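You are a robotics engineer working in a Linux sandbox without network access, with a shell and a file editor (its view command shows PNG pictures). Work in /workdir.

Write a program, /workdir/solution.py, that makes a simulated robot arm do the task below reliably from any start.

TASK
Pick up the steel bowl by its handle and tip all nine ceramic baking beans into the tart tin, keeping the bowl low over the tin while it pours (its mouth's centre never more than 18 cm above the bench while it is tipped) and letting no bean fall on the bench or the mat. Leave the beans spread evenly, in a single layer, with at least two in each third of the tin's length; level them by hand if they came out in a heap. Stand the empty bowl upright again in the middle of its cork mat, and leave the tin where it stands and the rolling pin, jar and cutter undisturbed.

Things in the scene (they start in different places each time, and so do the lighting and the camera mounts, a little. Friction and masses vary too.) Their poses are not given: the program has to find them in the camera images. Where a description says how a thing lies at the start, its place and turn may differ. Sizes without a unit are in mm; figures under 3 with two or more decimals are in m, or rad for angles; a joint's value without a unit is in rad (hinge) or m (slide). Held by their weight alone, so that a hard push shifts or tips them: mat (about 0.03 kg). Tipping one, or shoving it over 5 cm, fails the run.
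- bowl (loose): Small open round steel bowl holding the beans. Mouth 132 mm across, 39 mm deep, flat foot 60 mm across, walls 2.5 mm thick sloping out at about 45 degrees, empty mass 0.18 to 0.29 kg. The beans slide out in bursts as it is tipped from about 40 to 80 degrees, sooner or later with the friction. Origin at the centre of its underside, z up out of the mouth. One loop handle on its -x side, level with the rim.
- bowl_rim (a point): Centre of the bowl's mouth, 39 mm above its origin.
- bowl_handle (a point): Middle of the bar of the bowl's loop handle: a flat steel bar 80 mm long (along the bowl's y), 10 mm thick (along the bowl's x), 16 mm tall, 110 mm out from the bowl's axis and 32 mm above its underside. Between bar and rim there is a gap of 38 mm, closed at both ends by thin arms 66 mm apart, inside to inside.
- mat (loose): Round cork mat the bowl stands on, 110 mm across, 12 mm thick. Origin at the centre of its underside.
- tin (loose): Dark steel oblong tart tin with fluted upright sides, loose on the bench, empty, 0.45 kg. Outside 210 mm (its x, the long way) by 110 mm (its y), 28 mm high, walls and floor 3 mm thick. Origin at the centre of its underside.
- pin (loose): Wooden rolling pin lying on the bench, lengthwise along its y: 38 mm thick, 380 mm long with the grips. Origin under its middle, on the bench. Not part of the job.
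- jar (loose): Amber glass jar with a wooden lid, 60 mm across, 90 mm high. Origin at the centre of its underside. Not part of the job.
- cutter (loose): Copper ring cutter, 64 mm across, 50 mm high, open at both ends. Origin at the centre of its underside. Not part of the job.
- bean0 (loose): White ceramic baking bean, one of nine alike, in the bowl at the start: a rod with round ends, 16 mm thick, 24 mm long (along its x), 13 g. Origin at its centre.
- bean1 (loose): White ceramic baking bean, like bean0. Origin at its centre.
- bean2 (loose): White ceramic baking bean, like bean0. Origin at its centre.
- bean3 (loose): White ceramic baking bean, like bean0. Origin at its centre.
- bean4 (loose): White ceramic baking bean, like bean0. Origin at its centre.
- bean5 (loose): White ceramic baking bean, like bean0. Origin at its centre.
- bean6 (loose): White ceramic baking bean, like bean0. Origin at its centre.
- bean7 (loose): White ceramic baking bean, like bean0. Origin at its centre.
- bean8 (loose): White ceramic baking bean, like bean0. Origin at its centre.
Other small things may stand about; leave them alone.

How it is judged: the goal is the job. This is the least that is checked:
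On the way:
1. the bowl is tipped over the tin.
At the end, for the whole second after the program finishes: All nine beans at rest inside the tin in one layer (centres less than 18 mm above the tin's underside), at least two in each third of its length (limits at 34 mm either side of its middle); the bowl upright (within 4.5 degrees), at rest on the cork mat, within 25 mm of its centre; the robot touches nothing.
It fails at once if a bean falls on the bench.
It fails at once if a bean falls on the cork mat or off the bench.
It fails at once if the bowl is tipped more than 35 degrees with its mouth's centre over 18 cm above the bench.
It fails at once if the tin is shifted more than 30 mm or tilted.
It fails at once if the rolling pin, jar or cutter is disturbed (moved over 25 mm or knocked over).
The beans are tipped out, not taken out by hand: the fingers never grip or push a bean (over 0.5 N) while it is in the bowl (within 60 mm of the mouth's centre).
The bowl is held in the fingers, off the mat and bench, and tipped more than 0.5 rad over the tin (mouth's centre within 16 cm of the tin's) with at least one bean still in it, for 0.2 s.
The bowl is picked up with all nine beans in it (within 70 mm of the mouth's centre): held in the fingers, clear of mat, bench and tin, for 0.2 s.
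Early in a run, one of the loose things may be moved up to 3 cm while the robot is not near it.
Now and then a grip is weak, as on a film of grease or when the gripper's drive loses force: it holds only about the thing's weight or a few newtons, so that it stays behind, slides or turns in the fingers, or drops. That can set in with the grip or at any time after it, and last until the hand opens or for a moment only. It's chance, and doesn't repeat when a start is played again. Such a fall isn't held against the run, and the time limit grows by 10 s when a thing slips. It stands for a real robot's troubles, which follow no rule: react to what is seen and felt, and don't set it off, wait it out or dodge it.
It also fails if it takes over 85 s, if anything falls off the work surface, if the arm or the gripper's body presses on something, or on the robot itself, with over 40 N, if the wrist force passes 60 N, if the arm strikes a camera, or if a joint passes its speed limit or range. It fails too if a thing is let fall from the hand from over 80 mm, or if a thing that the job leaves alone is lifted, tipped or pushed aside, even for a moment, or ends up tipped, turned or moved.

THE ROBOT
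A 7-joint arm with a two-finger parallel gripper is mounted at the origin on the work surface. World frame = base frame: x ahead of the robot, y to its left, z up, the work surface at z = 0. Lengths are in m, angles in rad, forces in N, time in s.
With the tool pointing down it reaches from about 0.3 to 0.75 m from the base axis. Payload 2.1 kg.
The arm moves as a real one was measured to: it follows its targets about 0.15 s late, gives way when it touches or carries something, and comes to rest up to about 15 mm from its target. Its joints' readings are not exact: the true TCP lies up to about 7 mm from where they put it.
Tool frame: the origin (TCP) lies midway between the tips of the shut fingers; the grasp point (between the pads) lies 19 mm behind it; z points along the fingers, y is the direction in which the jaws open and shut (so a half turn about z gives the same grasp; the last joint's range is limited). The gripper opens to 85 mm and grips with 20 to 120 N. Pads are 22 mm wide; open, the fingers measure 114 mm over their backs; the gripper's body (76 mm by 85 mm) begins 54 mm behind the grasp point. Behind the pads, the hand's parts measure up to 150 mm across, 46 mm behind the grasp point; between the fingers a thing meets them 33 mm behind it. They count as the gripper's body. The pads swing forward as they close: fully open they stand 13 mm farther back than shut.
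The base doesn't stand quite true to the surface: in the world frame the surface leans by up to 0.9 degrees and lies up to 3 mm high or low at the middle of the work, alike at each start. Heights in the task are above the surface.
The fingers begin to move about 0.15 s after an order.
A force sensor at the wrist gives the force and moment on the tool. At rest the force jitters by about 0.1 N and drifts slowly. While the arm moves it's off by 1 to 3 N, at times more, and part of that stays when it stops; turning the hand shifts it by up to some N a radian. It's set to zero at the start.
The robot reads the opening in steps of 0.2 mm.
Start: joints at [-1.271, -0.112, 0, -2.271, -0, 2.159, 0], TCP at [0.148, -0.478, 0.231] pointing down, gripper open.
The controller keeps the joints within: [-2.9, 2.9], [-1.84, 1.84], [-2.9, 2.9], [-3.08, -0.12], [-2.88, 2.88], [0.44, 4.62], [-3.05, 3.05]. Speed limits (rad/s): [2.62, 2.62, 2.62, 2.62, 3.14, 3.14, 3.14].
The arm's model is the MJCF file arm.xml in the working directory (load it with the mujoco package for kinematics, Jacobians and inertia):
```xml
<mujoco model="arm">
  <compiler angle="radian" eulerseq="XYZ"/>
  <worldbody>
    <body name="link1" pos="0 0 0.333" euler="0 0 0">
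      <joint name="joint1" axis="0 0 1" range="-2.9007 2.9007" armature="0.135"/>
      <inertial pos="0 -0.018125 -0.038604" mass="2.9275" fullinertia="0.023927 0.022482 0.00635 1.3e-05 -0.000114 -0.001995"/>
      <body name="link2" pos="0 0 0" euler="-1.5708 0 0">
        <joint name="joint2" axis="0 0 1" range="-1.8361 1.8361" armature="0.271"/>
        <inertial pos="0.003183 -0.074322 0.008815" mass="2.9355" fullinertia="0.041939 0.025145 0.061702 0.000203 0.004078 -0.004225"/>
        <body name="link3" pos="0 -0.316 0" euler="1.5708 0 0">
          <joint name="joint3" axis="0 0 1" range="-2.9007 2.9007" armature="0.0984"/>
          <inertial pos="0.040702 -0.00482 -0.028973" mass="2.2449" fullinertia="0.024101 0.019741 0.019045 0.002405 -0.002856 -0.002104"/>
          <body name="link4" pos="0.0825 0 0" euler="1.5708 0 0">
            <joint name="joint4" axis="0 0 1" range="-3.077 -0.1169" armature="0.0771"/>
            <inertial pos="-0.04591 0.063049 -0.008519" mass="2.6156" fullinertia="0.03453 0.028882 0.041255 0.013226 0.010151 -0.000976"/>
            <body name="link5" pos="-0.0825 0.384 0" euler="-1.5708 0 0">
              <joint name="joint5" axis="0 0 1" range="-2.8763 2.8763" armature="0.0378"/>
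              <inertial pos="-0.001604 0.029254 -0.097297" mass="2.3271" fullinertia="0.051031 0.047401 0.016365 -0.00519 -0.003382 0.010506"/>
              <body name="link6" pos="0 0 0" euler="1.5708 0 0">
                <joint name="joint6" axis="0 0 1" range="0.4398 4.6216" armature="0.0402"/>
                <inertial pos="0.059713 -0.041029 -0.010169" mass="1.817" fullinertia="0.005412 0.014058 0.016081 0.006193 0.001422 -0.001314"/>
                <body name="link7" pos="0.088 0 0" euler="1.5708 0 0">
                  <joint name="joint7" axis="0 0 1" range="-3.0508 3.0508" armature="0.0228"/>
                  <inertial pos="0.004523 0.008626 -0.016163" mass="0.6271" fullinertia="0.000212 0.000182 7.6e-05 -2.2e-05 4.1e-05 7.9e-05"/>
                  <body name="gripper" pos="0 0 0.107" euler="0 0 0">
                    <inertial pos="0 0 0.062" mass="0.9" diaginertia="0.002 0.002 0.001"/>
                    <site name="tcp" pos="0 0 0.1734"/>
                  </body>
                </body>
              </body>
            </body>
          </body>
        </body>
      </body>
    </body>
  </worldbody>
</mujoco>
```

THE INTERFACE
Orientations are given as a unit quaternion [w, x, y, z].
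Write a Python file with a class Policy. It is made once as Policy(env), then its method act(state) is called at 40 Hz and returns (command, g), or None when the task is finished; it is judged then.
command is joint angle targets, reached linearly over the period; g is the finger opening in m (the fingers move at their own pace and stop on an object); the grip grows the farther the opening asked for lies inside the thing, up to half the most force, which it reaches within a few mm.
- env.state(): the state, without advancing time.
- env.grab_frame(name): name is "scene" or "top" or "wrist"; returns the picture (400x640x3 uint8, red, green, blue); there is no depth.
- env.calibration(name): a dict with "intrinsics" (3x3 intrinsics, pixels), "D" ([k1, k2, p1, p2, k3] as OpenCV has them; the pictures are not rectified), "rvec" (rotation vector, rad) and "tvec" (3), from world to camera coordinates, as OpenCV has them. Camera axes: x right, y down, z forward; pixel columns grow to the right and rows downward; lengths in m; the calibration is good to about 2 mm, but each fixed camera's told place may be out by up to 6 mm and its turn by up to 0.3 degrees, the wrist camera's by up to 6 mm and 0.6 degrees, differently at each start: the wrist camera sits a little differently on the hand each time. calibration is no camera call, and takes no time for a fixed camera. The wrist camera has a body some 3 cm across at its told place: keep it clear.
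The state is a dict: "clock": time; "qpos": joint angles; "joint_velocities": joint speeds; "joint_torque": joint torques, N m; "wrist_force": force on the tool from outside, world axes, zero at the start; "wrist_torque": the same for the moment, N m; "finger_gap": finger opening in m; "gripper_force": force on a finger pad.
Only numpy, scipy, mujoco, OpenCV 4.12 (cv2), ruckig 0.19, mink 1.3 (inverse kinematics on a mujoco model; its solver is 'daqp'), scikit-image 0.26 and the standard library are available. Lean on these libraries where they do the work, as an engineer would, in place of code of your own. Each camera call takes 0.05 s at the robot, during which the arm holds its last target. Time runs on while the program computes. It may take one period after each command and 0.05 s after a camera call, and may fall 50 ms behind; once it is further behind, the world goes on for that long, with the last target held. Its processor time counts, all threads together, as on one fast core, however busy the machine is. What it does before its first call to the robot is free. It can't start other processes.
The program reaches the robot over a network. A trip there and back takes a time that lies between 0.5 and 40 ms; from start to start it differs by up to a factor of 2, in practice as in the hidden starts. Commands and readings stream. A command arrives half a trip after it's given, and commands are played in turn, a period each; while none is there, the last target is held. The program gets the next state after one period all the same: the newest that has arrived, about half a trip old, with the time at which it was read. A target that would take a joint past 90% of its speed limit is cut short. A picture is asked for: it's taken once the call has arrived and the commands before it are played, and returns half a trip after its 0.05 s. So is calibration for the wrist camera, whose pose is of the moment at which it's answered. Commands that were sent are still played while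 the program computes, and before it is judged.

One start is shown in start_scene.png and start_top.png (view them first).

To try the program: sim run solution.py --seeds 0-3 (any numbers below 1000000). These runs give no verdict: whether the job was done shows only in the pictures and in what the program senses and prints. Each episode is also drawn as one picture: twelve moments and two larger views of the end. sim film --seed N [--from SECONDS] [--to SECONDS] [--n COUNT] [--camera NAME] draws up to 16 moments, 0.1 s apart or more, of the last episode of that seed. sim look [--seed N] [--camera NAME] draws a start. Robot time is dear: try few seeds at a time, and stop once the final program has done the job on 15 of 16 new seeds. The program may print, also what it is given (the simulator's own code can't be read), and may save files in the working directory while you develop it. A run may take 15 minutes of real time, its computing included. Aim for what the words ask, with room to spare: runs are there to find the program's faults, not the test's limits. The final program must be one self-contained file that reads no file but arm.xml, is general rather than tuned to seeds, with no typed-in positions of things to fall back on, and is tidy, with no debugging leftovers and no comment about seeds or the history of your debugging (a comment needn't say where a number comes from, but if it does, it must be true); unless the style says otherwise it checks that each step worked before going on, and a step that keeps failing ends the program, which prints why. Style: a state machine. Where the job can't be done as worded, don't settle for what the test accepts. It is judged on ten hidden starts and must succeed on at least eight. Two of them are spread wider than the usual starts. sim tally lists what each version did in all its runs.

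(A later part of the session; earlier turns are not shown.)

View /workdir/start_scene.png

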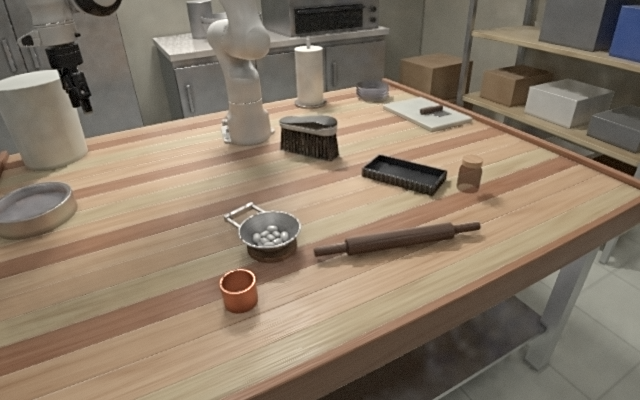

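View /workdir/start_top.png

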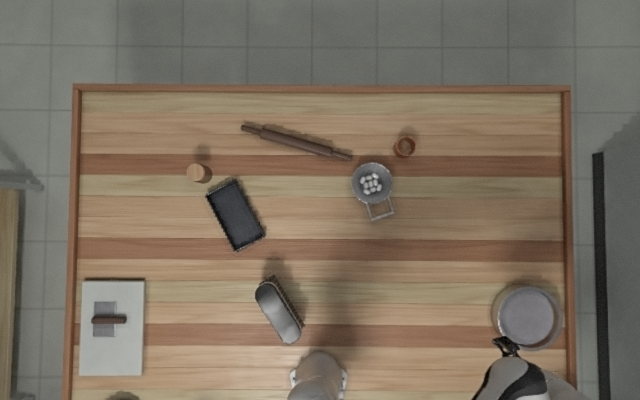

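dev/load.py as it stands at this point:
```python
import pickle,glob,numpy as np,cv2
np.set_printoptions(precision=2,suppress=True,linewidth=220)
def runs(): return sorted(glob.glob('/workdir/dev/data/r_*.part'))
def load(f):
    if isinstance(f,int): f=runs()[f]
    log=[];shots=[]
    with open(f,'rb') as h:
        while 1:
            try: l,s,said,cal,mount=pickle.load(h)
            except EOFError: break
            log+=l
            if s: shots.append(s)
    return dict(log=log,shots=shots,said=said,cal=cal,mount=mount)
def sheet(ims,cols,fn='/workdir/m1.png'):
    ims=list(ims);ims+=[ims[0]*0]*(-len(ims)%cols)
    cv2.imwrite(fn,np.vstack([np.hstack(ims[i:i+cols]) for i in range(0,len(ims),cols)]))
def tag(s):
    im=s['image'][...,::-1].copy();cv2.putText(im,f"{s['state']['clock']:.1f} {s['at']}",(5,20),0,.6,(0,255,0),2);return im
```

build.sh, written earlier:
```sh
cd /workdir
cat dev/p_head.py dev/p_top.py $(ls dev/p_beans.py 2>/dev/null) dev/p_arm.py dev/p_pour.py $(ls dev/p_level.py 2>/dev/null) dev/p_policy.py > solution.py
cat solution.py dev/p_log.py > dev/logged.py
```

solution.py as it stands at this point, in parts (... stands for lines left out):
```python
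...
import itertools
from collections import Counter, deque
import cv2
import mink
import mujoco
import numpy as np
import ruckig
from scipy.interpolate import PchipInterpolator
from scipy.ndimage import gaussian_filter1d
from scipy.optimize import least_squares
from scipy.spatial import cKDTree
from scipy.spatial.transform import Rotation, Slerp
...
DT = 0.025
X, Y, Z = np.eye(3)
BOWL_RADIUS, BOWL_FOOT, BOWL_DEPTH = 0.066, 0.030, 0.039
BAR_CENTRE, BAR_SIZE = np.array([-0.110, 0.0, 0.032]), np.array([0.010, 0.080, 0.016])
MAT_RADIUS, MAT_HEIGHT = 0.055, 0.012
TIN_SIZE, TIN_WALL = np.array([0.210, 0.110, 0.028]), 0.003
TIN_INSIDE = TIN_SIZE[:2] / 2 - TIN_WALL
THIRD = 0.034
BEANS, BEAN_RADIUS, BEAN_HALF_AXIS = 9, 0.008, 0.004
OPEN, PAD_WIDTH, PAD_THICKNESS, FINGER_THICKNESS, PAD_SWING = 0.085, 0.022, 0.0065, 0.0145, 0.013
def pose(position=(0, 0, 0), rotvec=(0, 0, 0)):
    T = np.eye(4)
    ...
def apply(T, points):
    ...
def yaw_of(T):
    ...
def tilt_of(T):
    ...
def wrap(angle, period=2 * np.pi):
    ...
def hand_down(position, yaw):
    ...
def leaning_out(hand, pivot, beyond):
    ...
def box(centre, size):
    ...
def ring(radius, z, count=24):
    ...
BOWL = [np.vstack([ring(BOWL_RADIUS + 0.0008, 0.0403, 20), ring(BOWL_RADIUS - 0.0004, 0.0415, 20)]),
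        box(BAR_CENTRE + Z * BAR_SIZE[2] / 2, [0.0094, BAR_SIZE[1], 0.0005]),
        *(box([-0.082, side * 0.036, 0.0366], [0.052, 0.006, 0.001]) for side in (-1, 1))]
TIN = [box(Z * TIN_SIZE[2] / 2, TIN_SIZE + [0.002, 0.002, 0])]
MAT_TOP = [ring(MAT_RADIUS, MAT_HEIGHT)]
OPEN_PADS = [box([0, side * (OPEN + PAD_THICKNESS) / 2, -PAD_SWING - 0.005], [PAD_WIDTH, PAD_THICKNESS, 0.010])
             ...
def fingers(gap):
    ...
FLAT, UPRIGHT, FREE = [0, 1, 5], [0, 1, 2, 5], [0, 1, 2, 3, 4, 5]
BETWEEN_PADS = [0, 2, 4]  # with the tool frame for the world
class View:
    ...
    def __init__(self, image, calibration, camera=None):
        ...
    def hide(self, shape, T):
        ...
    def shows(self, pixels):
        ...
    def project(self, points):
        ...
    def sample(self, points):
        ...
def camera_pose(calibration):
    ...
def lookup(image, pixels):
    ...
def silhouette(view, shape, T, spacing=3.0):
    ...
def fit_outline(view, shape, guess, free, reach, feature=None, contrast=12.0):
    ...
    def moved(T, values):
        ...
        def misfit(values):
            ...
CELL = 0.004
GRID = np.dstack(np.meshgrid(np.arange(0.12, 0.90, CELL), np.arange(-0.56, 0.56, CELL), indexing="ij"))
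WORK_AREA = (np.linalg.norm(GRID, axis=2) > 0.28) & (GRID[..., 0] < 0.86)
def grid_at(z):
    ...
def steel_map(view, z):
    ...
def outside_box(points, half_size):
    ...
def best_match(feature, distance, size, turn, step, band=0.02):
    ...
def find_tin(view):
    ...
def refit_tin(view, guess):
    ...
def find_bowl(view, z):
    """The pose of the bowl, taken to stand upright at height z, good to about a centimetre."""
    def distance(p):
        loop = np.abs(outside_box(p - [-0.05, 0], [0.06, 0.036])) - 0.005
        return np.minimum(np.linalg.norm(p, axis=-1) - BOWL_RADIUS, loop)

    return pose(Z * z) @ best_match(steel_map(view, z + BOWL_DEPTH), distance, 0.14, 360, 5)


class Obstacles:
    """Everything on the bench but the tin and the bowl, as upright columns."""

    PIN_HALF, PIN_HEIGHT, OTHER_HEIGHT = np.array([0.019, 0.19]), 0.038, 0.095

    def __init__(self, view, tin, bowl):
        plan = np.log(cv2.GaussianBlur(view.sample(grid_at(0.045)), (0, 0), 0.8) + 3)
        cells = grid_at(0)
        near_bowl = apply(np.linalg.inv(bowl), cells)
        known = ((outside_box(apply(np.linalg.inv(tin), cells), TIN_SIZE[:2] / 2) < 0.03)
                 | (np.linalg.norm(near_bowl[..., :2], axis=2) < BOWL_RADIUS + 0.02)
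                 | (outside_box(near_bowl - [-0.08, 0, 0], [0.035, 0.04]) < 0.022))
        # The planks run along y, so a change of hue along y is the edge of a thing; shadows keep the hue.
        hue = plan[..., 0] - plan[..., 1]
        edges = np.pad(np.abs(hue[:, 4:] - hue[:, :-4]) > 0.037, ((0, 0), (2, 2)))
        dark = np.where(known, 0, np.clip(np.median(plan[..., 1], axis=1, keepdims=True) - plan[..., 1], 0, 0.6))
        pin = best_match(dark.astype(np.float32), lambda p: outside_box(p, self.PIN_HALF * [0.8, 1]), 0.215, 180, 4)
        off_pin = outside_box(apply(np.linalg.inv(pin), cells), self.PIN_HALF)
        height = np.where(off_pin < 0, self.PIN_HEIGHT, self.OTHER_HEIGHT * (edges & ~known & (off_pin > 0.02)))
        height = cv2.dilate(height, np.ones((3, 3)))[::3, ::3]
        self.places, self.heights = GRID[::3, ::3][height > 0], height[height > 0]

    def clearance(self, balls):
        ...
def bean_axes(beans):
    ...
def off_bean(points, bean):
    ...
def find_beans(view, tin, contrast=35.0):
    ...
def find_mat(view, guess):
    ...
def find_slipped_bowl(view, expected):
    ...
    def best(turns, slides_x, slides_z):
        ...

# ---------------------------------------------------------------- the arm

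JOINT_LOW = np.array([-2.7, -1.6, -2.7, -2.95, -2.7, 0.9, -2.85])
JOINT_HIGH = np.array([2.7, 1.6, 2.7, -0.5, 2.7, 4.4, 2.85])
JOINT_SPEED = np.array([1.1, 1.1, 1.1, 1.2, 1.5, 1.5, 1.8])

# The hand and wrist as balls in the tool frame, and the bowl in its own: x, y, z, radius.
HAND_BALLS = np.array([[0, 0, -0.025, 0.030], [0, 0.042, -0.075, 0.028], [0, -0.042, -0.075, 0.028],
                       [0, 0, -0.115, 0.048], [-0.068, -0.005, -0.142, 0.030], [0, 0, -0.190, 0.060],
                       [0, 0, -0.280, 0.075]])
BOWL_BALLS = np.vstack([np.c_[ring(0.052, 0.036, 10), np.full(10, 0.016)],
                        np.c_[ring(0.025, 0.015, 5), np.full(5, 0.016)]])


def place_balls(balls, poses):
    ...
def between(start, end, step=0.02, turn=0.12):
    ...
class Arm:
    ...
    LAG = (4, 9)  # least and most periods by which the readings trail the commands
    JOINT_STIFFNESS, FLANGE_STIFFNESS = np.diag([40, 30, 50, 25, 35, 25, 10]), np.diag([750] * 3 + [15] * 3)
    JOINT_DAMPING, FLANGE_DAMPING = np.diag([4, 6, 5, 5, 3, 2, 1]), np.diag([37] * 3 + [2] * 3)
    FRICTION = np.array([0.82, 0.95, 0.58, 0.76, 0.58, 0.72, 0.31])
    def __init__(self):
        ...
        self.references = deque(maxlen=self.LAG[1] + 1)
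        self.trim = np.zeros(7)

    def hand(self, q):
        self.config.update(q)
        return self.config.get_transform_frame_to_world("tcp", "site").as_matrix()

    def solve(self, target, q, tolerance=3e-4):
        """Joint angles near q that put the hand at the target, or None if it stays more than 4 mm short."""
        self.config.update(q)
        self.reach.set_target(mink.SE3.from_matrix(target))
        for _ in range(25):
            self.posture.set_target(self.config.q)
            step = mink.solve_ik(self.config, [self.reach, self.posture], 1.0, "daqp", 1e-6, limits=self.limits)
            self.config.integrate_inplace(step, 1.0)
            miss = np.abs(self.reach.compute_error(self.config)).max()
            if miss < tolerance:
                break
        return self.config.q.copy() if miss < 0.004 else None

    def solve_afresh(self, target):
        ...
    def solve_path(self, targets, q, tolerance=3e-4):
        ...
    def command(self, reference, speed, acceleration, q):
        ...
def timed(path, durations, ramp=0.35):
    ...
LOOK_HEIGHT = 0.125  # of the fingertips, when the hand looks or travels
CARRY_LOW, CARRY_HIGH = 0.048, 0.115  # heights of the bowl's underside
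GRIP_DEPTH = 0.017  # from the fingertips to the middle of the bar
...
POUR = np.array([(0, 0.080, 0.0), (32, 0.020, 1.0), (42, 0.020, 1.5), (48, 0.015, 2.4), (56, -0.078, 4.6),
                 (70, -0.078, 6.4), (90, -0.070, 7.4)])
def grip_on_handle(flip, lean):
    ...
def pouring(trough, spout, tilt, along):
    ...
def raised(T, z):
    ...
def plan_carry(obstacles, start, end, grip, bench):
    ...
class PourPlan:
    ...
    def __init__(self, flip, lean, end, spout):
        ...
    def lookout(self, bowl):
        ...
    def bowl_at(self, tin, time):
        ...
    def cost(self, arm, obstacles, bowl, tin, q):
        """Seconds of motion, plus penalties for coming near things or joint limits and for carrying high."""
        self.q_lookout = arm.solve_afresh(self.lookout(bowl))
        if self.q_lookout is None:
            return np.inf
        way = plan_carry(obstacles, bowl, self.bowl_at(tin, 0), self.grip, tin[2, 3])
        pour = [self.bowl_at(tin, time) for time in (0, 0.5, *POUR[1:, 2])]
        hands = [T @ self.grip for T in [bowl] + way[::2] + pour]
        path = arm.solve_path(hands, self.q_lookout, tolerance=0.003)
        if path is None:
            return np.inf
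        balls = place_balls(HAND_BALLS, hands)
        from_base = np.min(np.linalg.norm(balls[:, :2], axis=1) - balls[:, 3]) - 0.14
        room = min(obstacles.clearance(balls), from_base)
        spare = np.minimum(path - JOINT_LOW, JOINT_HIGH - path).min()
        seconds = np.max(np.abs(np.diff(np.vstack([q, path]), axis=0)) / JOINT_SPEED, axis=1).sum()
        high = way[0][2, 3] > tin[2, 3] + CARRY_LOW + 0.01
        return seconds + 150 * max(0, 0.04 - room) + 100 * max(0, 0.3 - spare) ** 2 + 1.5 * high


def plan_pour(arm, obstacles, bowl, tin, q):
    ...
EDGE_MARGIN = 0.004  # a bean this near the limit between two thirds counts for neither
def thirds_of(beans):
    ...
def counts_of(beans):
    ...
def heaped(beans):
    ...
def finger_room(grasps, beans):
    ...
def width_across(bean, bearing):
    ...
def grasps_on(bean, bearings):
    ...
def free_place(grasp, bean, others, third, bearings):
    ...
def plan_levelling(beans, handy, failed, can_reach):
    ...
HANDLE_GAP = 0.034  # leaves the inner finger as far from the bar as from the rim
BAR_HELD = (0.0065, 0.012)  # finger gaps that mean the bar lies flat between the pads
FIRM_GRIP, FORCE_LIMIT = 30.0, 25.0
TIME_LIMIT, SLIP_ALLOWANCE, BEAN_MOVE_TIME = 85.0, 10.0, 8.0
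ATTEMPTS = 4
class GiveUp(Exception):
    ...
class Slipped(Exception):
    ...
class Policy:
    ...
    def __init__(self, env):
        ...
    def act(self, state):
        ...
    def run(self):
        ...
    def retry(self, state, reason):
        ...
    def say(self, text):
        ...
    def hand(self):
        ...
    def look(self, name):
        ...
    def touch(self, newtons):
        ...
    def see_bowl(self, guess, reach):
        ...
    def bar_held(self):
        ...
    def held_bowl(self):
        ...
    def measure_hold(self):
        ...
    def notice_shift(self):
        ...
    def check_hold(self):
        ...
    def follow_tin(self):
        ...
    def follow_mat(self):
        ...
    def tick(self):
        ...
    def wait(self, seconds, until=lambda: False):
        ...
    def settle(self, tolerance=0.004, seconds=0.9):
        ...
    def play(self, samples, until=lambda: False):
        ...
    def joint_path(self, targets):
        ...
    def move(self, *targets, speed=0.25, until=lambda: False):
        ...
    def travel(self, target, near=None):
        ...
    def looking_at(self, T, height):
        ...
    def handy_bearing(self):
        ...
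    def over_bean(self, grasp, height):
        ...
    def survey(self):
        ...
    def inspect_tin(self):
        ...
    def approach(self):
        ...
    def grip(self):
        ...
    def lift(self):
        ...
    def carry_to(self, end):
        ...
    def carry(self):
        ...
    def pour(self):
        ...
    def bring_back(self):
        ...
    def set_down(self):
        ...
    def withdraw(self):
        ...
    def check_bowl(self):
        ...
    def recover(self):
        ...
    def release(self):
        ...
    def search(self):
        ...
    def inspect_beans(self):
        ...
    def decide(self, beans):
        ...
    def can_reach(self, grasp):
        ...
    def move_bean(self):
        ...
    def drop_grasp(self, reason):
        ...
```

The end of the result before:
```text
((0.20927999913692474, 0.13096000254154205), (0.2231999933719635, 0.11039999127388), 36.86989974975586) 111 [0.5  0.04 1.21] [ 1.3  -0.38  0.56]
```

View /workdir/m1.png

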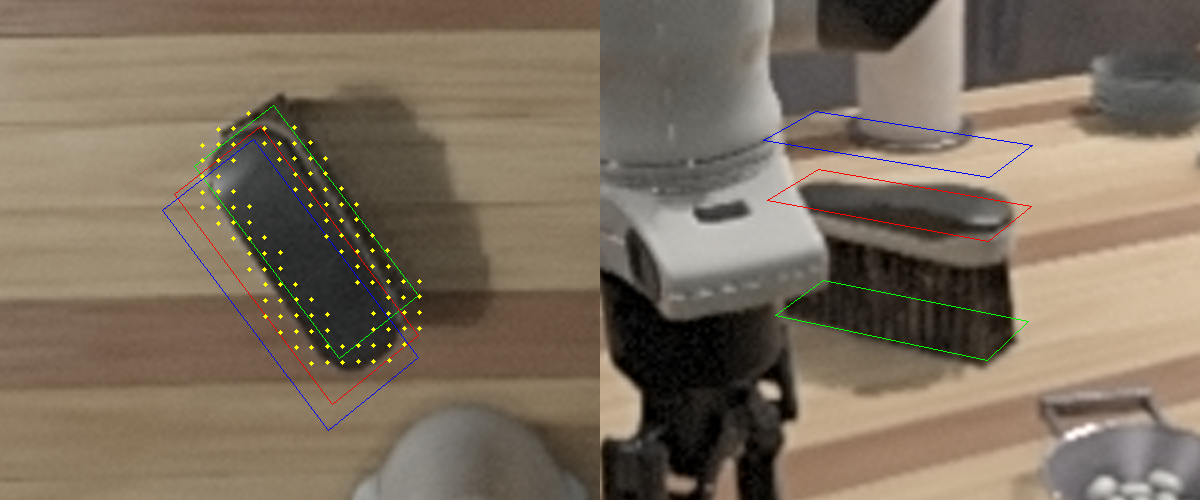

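```bash
cd /workdir && cp solution.py dev/v12.py && cp pics/look_44.png dev/looks/top_101.png && python - <<'E'
def sub(p,a,b):
    s=open(p).read();assert a in s,a;open(p,'w').write(s.replace(a,b))
sub('dev/p_arm.py','''# The hand and wrist as balls in the tool frame, and the bowl in its own: x, y, z, radius.
''','''# Bodies as balls (x, y, z, radius): the hand and wrist in the tool frame, the forearm in link5's, the bowl in its own.
FOREARM_BALLS = np.array([[0, 0, 0, 0.065], [0, 0.08, 0, 0.065], [0, 0.07, -0.11, 0.060], [0, 0, -0.22, 0.070]])
''')
sub('dev/p_arm.py','''    def solve(self, target''','''    def balls(self, q):
        """The hand, wrist and forearm as balls in the world."""
        hand = self.hand(q)
        forearm = self.config.get_transform_frame_to_world("link5", "body").as_matrix()
        return np.vstack([place_balls(HAND_BALLS, [hand]), place_balls(FOREARM_BALLS, [forearm])])

    def solve(self, target''')
sub('dev/p_pour.py','''        balls = place_balls(HAND_BALLS, hands)
        from_base = np.min(np.linalg.norm(balls[:, :2], axis=1) - balls[:, 3]) - 0.14
        room = min(obstacles.clearance(balls), from_base)
''','''        balls = place_balls(HAND_BALLS, hands)
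        from_base = np.min(np.linalg.norm(balls[:, :2], axis=1) - balls[:, 3]) - 0.14
        room = min(obstacles.clearance(np.vstack([arm.balls(angles) for angles in path])), from_base)
        room = min(room, obstacles.clearance(place_balls(BOWL_BALLS, way + pour)) + 0.03)
''')
sub('dev/p_pour.py','''return seconds + 150 * max(0, 0.04 - room) +''','''crowding = 150 * max(0, 0.04 - room) + 600 * max(0, 0.015 - room)
        return seconds + crowding +''')
sub('dev/p_top.py','''    PIN_HALF, PIN_HEIGHT, OTHER_HEIGHT = np.array([0.019, 0.19]), 0.038, 0.095
''','''    PIN_HALF, PIN_HEIGHT = np.array([0.019, 0.19]), 0.038
    SMALL_HEIGHT, BIG_HEIGHT = 0.095, 0.125  # a thing too wide to be the jar or the cutter may be taller than they
''')
sub('dev/p_top.py','''        height = np.where(off_pin < 0, self.PIN_HEIGHT, self.OTHER_HEIGHT * (edges & ~known & (off_pin > 0.02)))
''','''        things = (edges & ~known & (off_pin > 0.02)).astype(np.uint8)
        _, labels, boxes, _ = cv2.connectedComponentsWithStats(cv2.dilate(things, np.ones((5, 5))))
        big = boxes[:, 2:4].max(axis=1) * CELL > 0.16
        height = np.where(off_pin < 0, self.PIN_HEIGHT, things * np.where(big, self.BIG_HEIGHT, self.SMALL_HEIGHT)[labels])
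''')
E
sh dev/build.sh
cat > dev/plans.py <<'E'
from load import *
import sys,time
old={};exec(open('/workdir/dev/v12.py').read(),old)
exec(open('/workdir/solution.py').read())
cal=load(10)['cal']['top'];arm=Arm()
ims=[]
for f in sys.argv[2:]:
    im=cv2.imread(f)[...,::-1];v=View(im,cal)
    # anchor the borrowed calibration on the scale pan/brush by shifting so that the base is at the origin
    tin,s1=find_tin(v);bowl,s2=fit_outline(v,BOWL,find_bowl(v,MAT_HEIGHT),FLAT,2);ob=Obstacles(v,tin,bowl)
    m=(ob.places[:,0]<.36)&(ob.places[:,1]>-.02)&(ob.places[:,1]<.3)
    if m.sum()>60:
        d=np.array([.209,.131])-np.array(cv2.minAreaRect(ob.places[m].astype(np.float32))[0])
        if np.abs(d).max()<.06: v.camera[:2,3]+=d;tin[:2,3]+=d;bowl[:2,3]+=d;ob=Obstacles(v,tin,bowl)
    q=arm.solve_afresh(Policy.looking_at(None,tin,LOOK_HEIGHT));out=f"{f[-7:-4]} {s1:.2f} {s2:.2f} tin {tin[:2,3]} bowl {bowl[:2,3]} big {np.sum(ob.heights>.1)}"
    for pp in (old['plan_pour'],plan_pour):
        t0=time.process_time();p=pp(arm,ob,bowl,tin,q);dt=time.process_time()-t0
        way=plan_carry(ob,bowl,p.bowl_at(tin,0),p.grip,0);pour=[p.bowl_at(tin,t) for t in np.arange(0,7.41,.1)]
        hs=[p.lookout(bowl)]
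        for T in [bowl]+way+pour: hs+=between(hs[-1],T@p.grip)
        path=arm.solve_path(hs,p.q_lookout);B=np.array([arm.balls(x) for x in path])
        out+=f" | end {np.degrees(p.end):3.0f} sp {np.degrees(p.spout):3.0f} z {way[0][2,3]*1e3:3.0f} hand {ob.clearance(B[:,:7].reshape(-1,4))*1e3:3.0f} fore {ob.clearance(B[:,7:].reshape(-1,4))*1e3:3.0f} low {(B[:,5:,2]-B[:,5:,3]).min()*1e3:3.0f} bowl {ob.clearance(place_balls(BOWL_BALLS,way+pour))*1e3:3.0f} {dt:.2f}s"
    print(out)
    im=im[...,::-1].copy()
    for pl,h in zip(ob.places,ob.heights): cv2.circle(im,tuple(v.project(np.r_[pl,.045]).astype(int)),1,(0,0,255) if h>.1 else (0,255,255) if h>.05 else (0,255,0),-1)
    ims.append(cv2.resize(im[70:,70:600],(400,250),interpolation=cv2.INTER_AREA))
sheet(ims,4,sys.argv[1])
E
OMP_NUM_THREADS=1 python dev/plans.py m1.png dev/looks/top_*.png
```

View /workdir/m1.png

```text
101 1.00 0.92 tin [0.52 0.11] bowl [ 0.66 -0.16] big 125 | end 180 sp -90 z 115 hand  48 fore -58 low  66 bowl  42 0.74s | end   0 sp -60 z 115 hand  71 fore 122 low 134 bowl  34 0.78s
300 0.98 0.86 tin [ 0.57 -0.18] bowl [0.53 0.12] big 103 | end 180 sp -50 z  48 hand  51 fore 119 low  98 bowl  31 0.41s | end 180 sp -50 z  48 hand  51 fore 119 low  98 bowl  31 0.47s
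301 1.00 0.98 tin [0.65 0.06] bowl [ 0.48 -0.23] big 102 | end   0 sp  70 z  48 hand  77 fore  90 low 108 bowl  51 0.46s | end   0 sp  70 z  48 hand  77 fore  90 low 108 bowl  51 0.50s
302 1.00 0.86 tin [0.48 0.02] bowl [ 0.65 -0.2 ] big 0 | end   0 sp -20 z 115 hand  63 fore 201 low 130 bowl  44 0.48s | end   0 sp -20 z 115 hand  63 fore 201 low 130 bowl  44 0.53s
303 1.00 0.85 tin [0.61 0.15] bowl [ 0.53 -0.24] big 111 | end   0 sp -60 z  48 hand  55 fore  68 low 103 bowl  17 0.67s | end   0 sp -60 z  48 hand  55 fore  68 low 103 bowl  17 0.71s
304 0.97 0.97 tin [0.58 0.16] bowl [ 0.48 -0.26] big 91 | end 180 sp -60 z  48 hand  59 fore  40 low 128 bowl   4 0.61s | end 180 sp -60 z  48 hand  59 fore  40 low 128 bowl   4 0.65s
305 1.00 0.95 tin [0.61 0.09] bowl [ 0.47 -0.24] big 119 | end   0 sp  60 z 115 hand  29 fore 163 low 134 bowl  37 0.55s | end   0 sp  60 z 115 hand  29 fore 163 low 134 bowl  37 0.64s
306 0.95 0.83 tin [0.65 0.16] bowl [ 0.62 -0.14] big 117 | end   0 sp  20 z  48 hand  66 fore 131 low 130 bowl  39 0.61s | end   0 sp  20 z  48 hand  66 fore 131 low 130 bowl  39 0.65s
307 0.89 0.94 tin [ 0.49 -0.17] bowl [0.6  0.06] big 31 | end   0 sp  60 z  48 hand 155 fore 221 low 134 bowl  91 0.55s | end   0 sp  60 z  48 hand 155 fore 221 low 134 bowl  91 0.62s
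308 0.98 0.89 tin [0.55 0.17] bowl [ 0.59 -0.08] big 25 | end 180 sp  90 z  48 hand  95 fore  29 low  28 bowl  48 0.63s | end 180 sp  90 z  48 hand  83 fore  67 low  96 bowl  48 0.65s
309 1.00 0.88 tin [0.47 0.12] bowl [ 0.54 -0.11] big 0 | end 180 sp -60 z  48 hand 215 fore 207 low 134 bowl 126 0.39s | end 180 sp -60 z  48 hand 215 fore 207 low 134 bowl 126 0.47s
310 1.00 0.82 tin [ 0.5  -0.22] bowl [0.6  0.21] big 149 | end   0 sp -90 z  48 hand  37 fore  81 low  83 bowl  43 0.71s | end   0 sp -90 z  48 hand  37 fore  81 low  83 bowl  43 0.72s
311 0.98 0.79 tin [ 0.59 -0.17] bowl [0.66 0.03] big 121 | end   0 sp  60 z  48 hand 125 fore 212 low 134 bowl  48 0.40s | end   0 sp  60 z  48 hand 125 fore 212 low 134 bowl  48 0.45s
312 1.00 0.91 tin [ 0.45 -0.09] bowl [0.55 0.22] big 0 | end   0 sp -90 z  48 hand  37 fore 186 low  88 bowl  25 0.60s | end   0 sp -90 z  48 hand  37 fore 186 low  88 bowl  25 0.73s
313 1.00 1.00 tin [0.56 0.02] bowl [ 0.58 -0.3 ] big 130 | end 180 sp -60 z  48 hand  85 fore 118 low 134 bowl  45 0.65s | end 180 sp -60 z  48 hand  85 fore 118 low 134 bowl  45 0.74s
314 0.97 0.92 tin [ 0.6  -0.17] bowl [0.56 0.03] big 117 | end 180 sp -60 z  48 hand  45 fore  91 low 134 bowl  23 0.54s | end 180 sp -60 z  48 hand  45 fore  91 low 134 bowl  23 0.60s
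315 0.97 0.85 tin [0.47 0.24] bowl [ 0.61 -0.07] big 43 | end 180 sp  90 z  48 hand 101 fore 218 low  93 bowl  13 0.71s | end 180 sp  90 z  48 hand 101 fore 218 low  93 bowl  13 0.73s
316 1.00 0.89 tin [ 0.52 -0.23] bowl [0.51 0.19] big 107 | end   0 sp  60 z  48 hand  26 fore 128 low 134 bowl  55 0.45s | end   0 sp  60 z  48 hand  26 fore 128 low 134 bowl  55 0.56s
317 0.98 0.77 tin [ 0.52 -0.15] bowl [0.66 0.11] big 114 | end 180 sp -60 z  48 hand  77 fore 159 low 134 bowl  54 0.44s | end 180 sp -60 z  48 hand  77 fore 159 low 134 bowl  54 0.54s
318 0.97 0.96 tin [ 0.64 -0.19] bowl [0.61 0.23] big 118 | end   0 sp -90 z  48 hand  35 fore  96 low 102 bowl   5 0.67s | end   0 sp -90 z  48 hand  35 fore  96 low 102 bowl   5 0.73s
319 1.00 0.97 tin [0.57 0.05] bowl [ 0.5  -0.22] big 145 | end 180 sp  60 z 115 hand  34 fore  72 low 134 bowl  53 0.72s | end 180 sp  60 z 115 hand  34 fore  72 low 134 bowl  53 0.76s
320 1.00 0.86 tin [0.46 0.13] bowl [ 0.51 -0.08] big 36 | end   0 sp -90 z  48 hand   9 fore  75 low  87 bowl  85 0.60s | end 180 sp -60 z  48 hand  18 fore 167 low 134 bowl  54 0.67s
321 1.00 0.82 tin [0.47 0.19] bowl [ 0.63 -0.25] big 106 | end 180 sp -60 z  48 hand  34 fore 148 low 134 bowl  15 0.56s | end 180 sp -60 z  48 hand  34 fore 148 low 134 bowl  15 0.66s
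322 0.98 0.94 tin [ 0.64 -0.21] bowl [0.58 0.18] big 0 | end   0 sp  90 z  48 hand 118 fore 183 low  -8 bowl  52 0.68s | end   0 sp  90 z  48 hand 118 fore 183 low  -8 bowl  52 0.63s
323 1.00 0.94 tin [0.66 0.19] bowl [ 0.6  -0.03] big 131 | end 180 sp -90 z  48 hand 129 fore 104 low 128 bowl  21 0.61s | end 180 sp -90 z  48 hand 129 fore 104 low 128 bowl  21 0.59s
```

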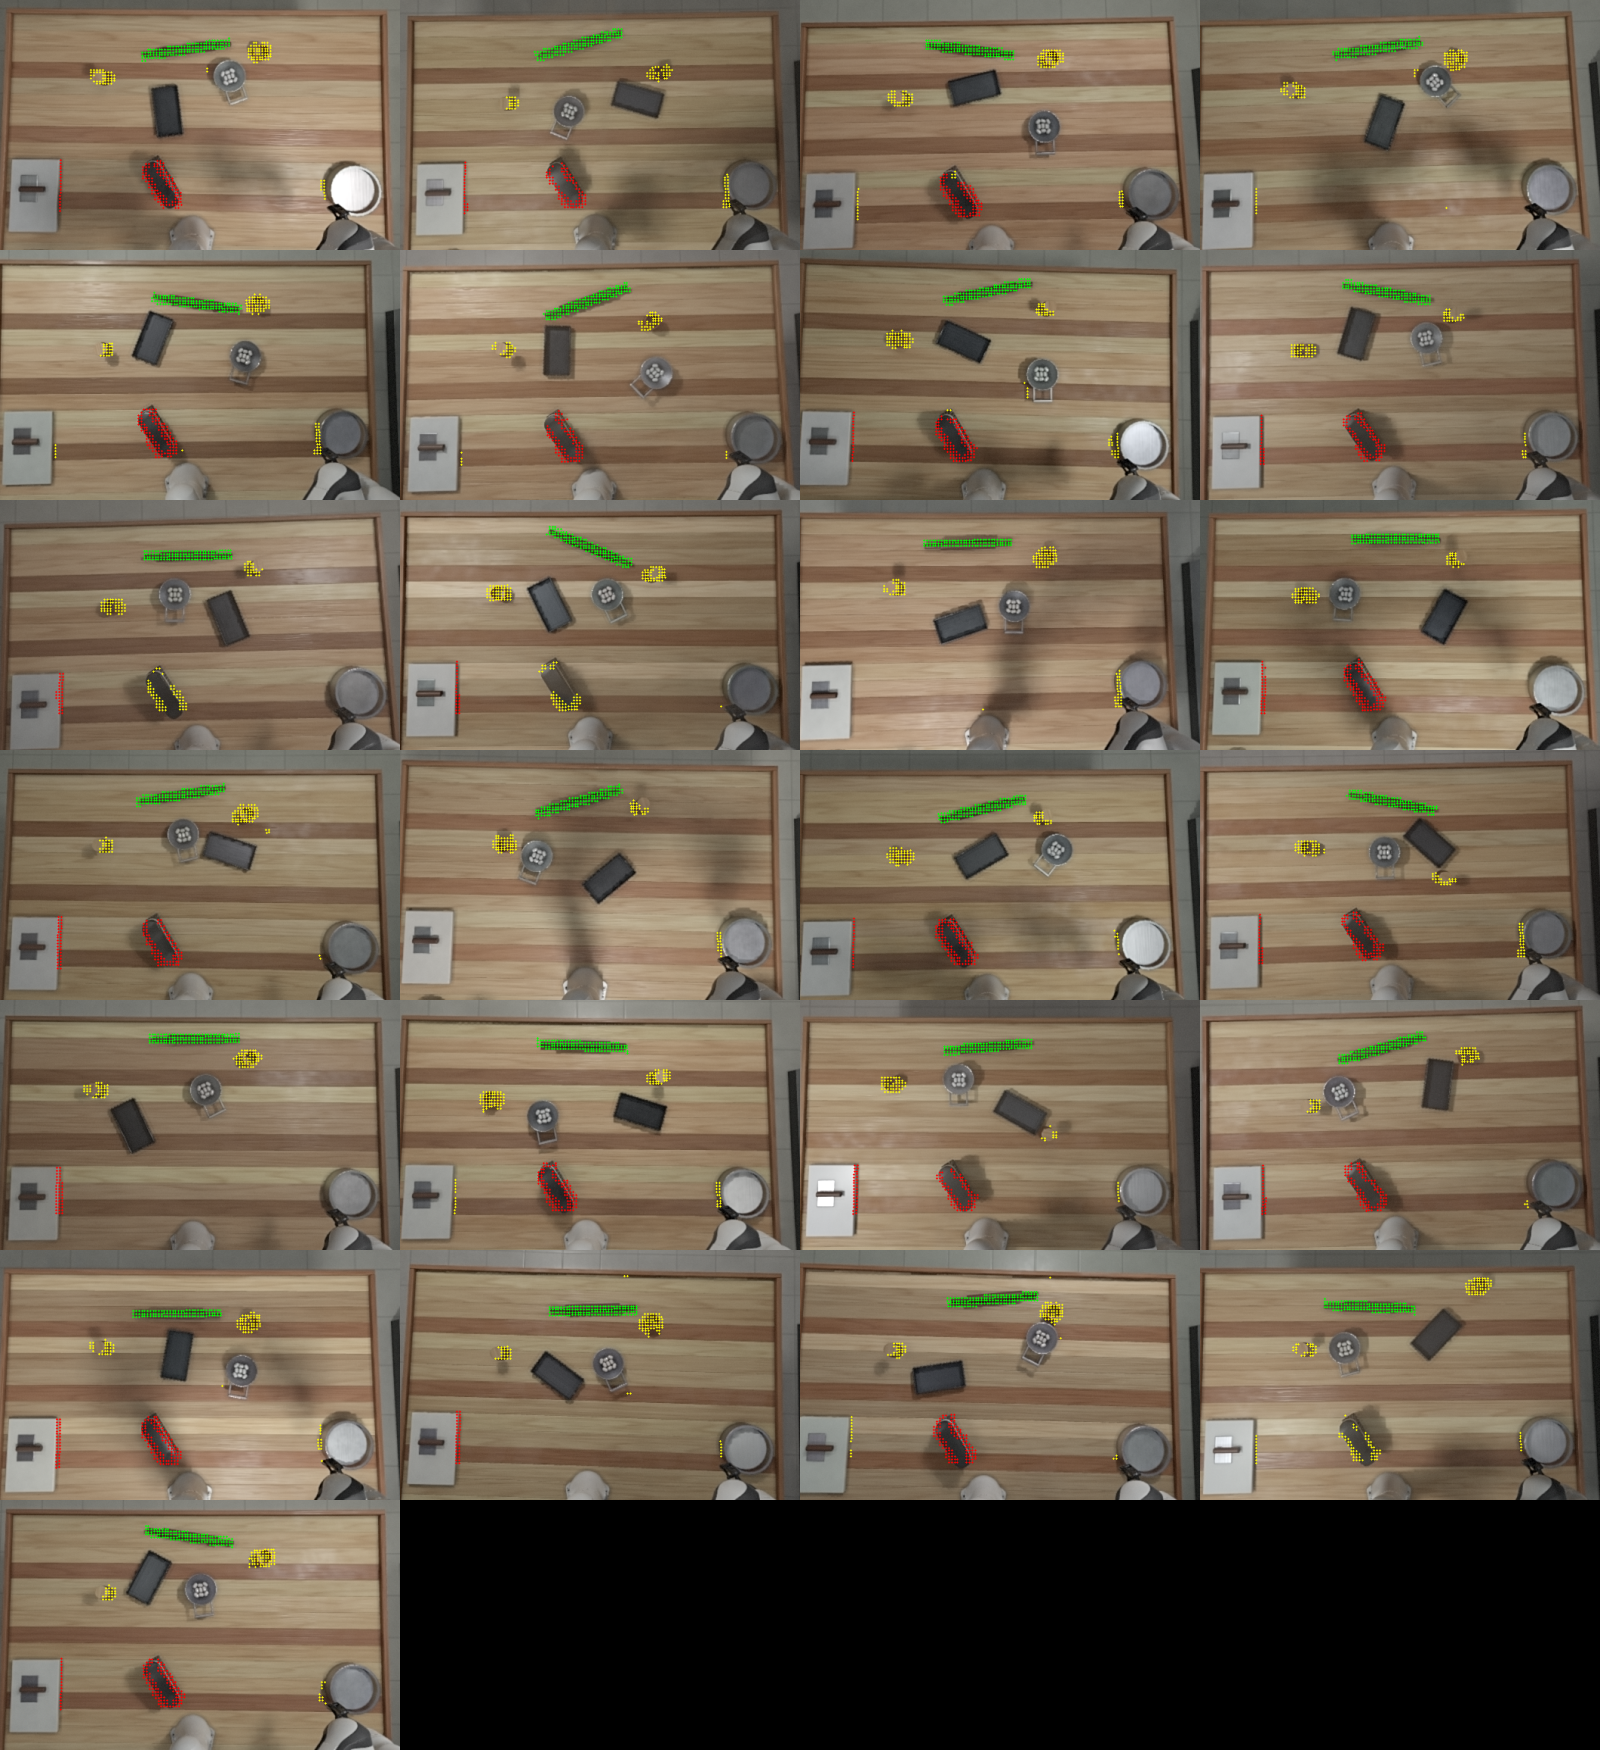

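```bash
cd /workdir && sed -n '/^class Obstacles/,/def clearance/p' dev/p_top.py; cat > dev/jar.py <<'E'
from load import *
import sys
exec(open('/workdir/solution.py').read())
cal=load(10)['cal']['top'];ims=[]
J={300:(215,205),304:(207,200),306:(408,155),307:(408,158),314:(395,238),317:(398,248),318:(218,210),319:(204,198),312:(390,142),313:(393,155),322:(208,200),305:(398,147)}
for s,(u,w) in J.items():
    im=cv2.imread(f'dev/looks/top_{s}.png')[...,::-1];v=View(im,cal)
    tin,s1=find_tin(v);bowl,s2=fit_outline(v,BOWL,find_bowl(v,MAT_HEIGHT),FLAT,2);ob=Obstacles(v,tin,bowl)
    im=cv2.resize(im[...,::-1],None,fx=4,fy=4,interpolation=cv2.INTER_CUBIC)
    for pl,h in zip(ob.places,ob.heights): cv2.circle(im,tuple((v.project(np.r_[pl,.045])*4+1.5).astype(int)),1,(0,0,255) if h>.1 else (0,255,255) if h>.05 else (0,255,0),-1)
    ims.append(im[w*4-160:w*4+160,u*4-180:u*4+180])
sheet(ims,4)
E
python dev/jar.py
```

View /workdir/m1.png

```text
class Obstacles:
    """Everything on the bench but the tin and the bowl, as upright columns."""

    PIN_HALF, PIN_HEIGHT = np.array([0.019, 0.19]), 0.038
    SMALL_HEIGHT, BIG_HEIGHT = 0.095, 0.125  # a thing too wide to be the jar or the cutter may be taller than they

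    def __init__(self, view, tin, bowl):
        plan = np.log(cv2.GaussianBlur(view.sample(grid_at(0.045)), (0, 0), 0.8) + 3)
        cells = grid_at(0)
        near_bowl = apply(np.linalg.inv(bowl), cells)
        known = ((outside_box(apply(np.linalg.inv(tin), cells), TIN_SIZE[:2] / 2) < 0.03)
                 | (np.linalg.norm(near_bowl[..., :2], axis=2) < BOWL_RADIUS + 0.02)
                 | (outside_box(near_bowl - [-0.08, 0, 0], [0.035, 0.04]) < 0.022))
        # The planks run along y, so a change of hue along y is the edge of a thing; shadows keep the hue.
        hue = plan[..., 0] - plan[..., 1]
        edges = np.pad(np.abs(hue[:, 4:] - hue[:, :-4]) > 0.037, ((0, 0), (2, 2)))
        dark = np.where(known, 0, np.clip(np.median(plan[..., 1], axis=1, keepdims=True) - plan[..., 1], 0, 0.6))
        pin = best_match(dark.astype(np.float32), lambda p: outside_box(p, self.PIN_HALF * [0.8, 1]), 0.215, 180, 4)
        off_pin = outside_box(apply(np.linalg.inv(pin), cells), self.PIN_HALF)
        things = (edges & ~known & (off_pin > 0.02)).astype(np.uint8)
        _, labels, boxes, _ = cv2.connectedComponentsWithStats(cv2.dilate(things, np.ones((5, 5))))
        big = boxes[:, 2:4].max(axis=1) * CELL > 0.16
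        height = np.where(off_pin < 0, self.PIN_HEIGHT, things * np.where(big, self.BIG_HEIGHT, self.SMALL_HEIGHT)[labels])
        height = cv2.dilate(height, np.ones((3, 3)))[::3, ::3]
        self.places, self.heights = GRID[::3, ::3][height > 0], height[height > 0]

    def clearance(self, balls):
```

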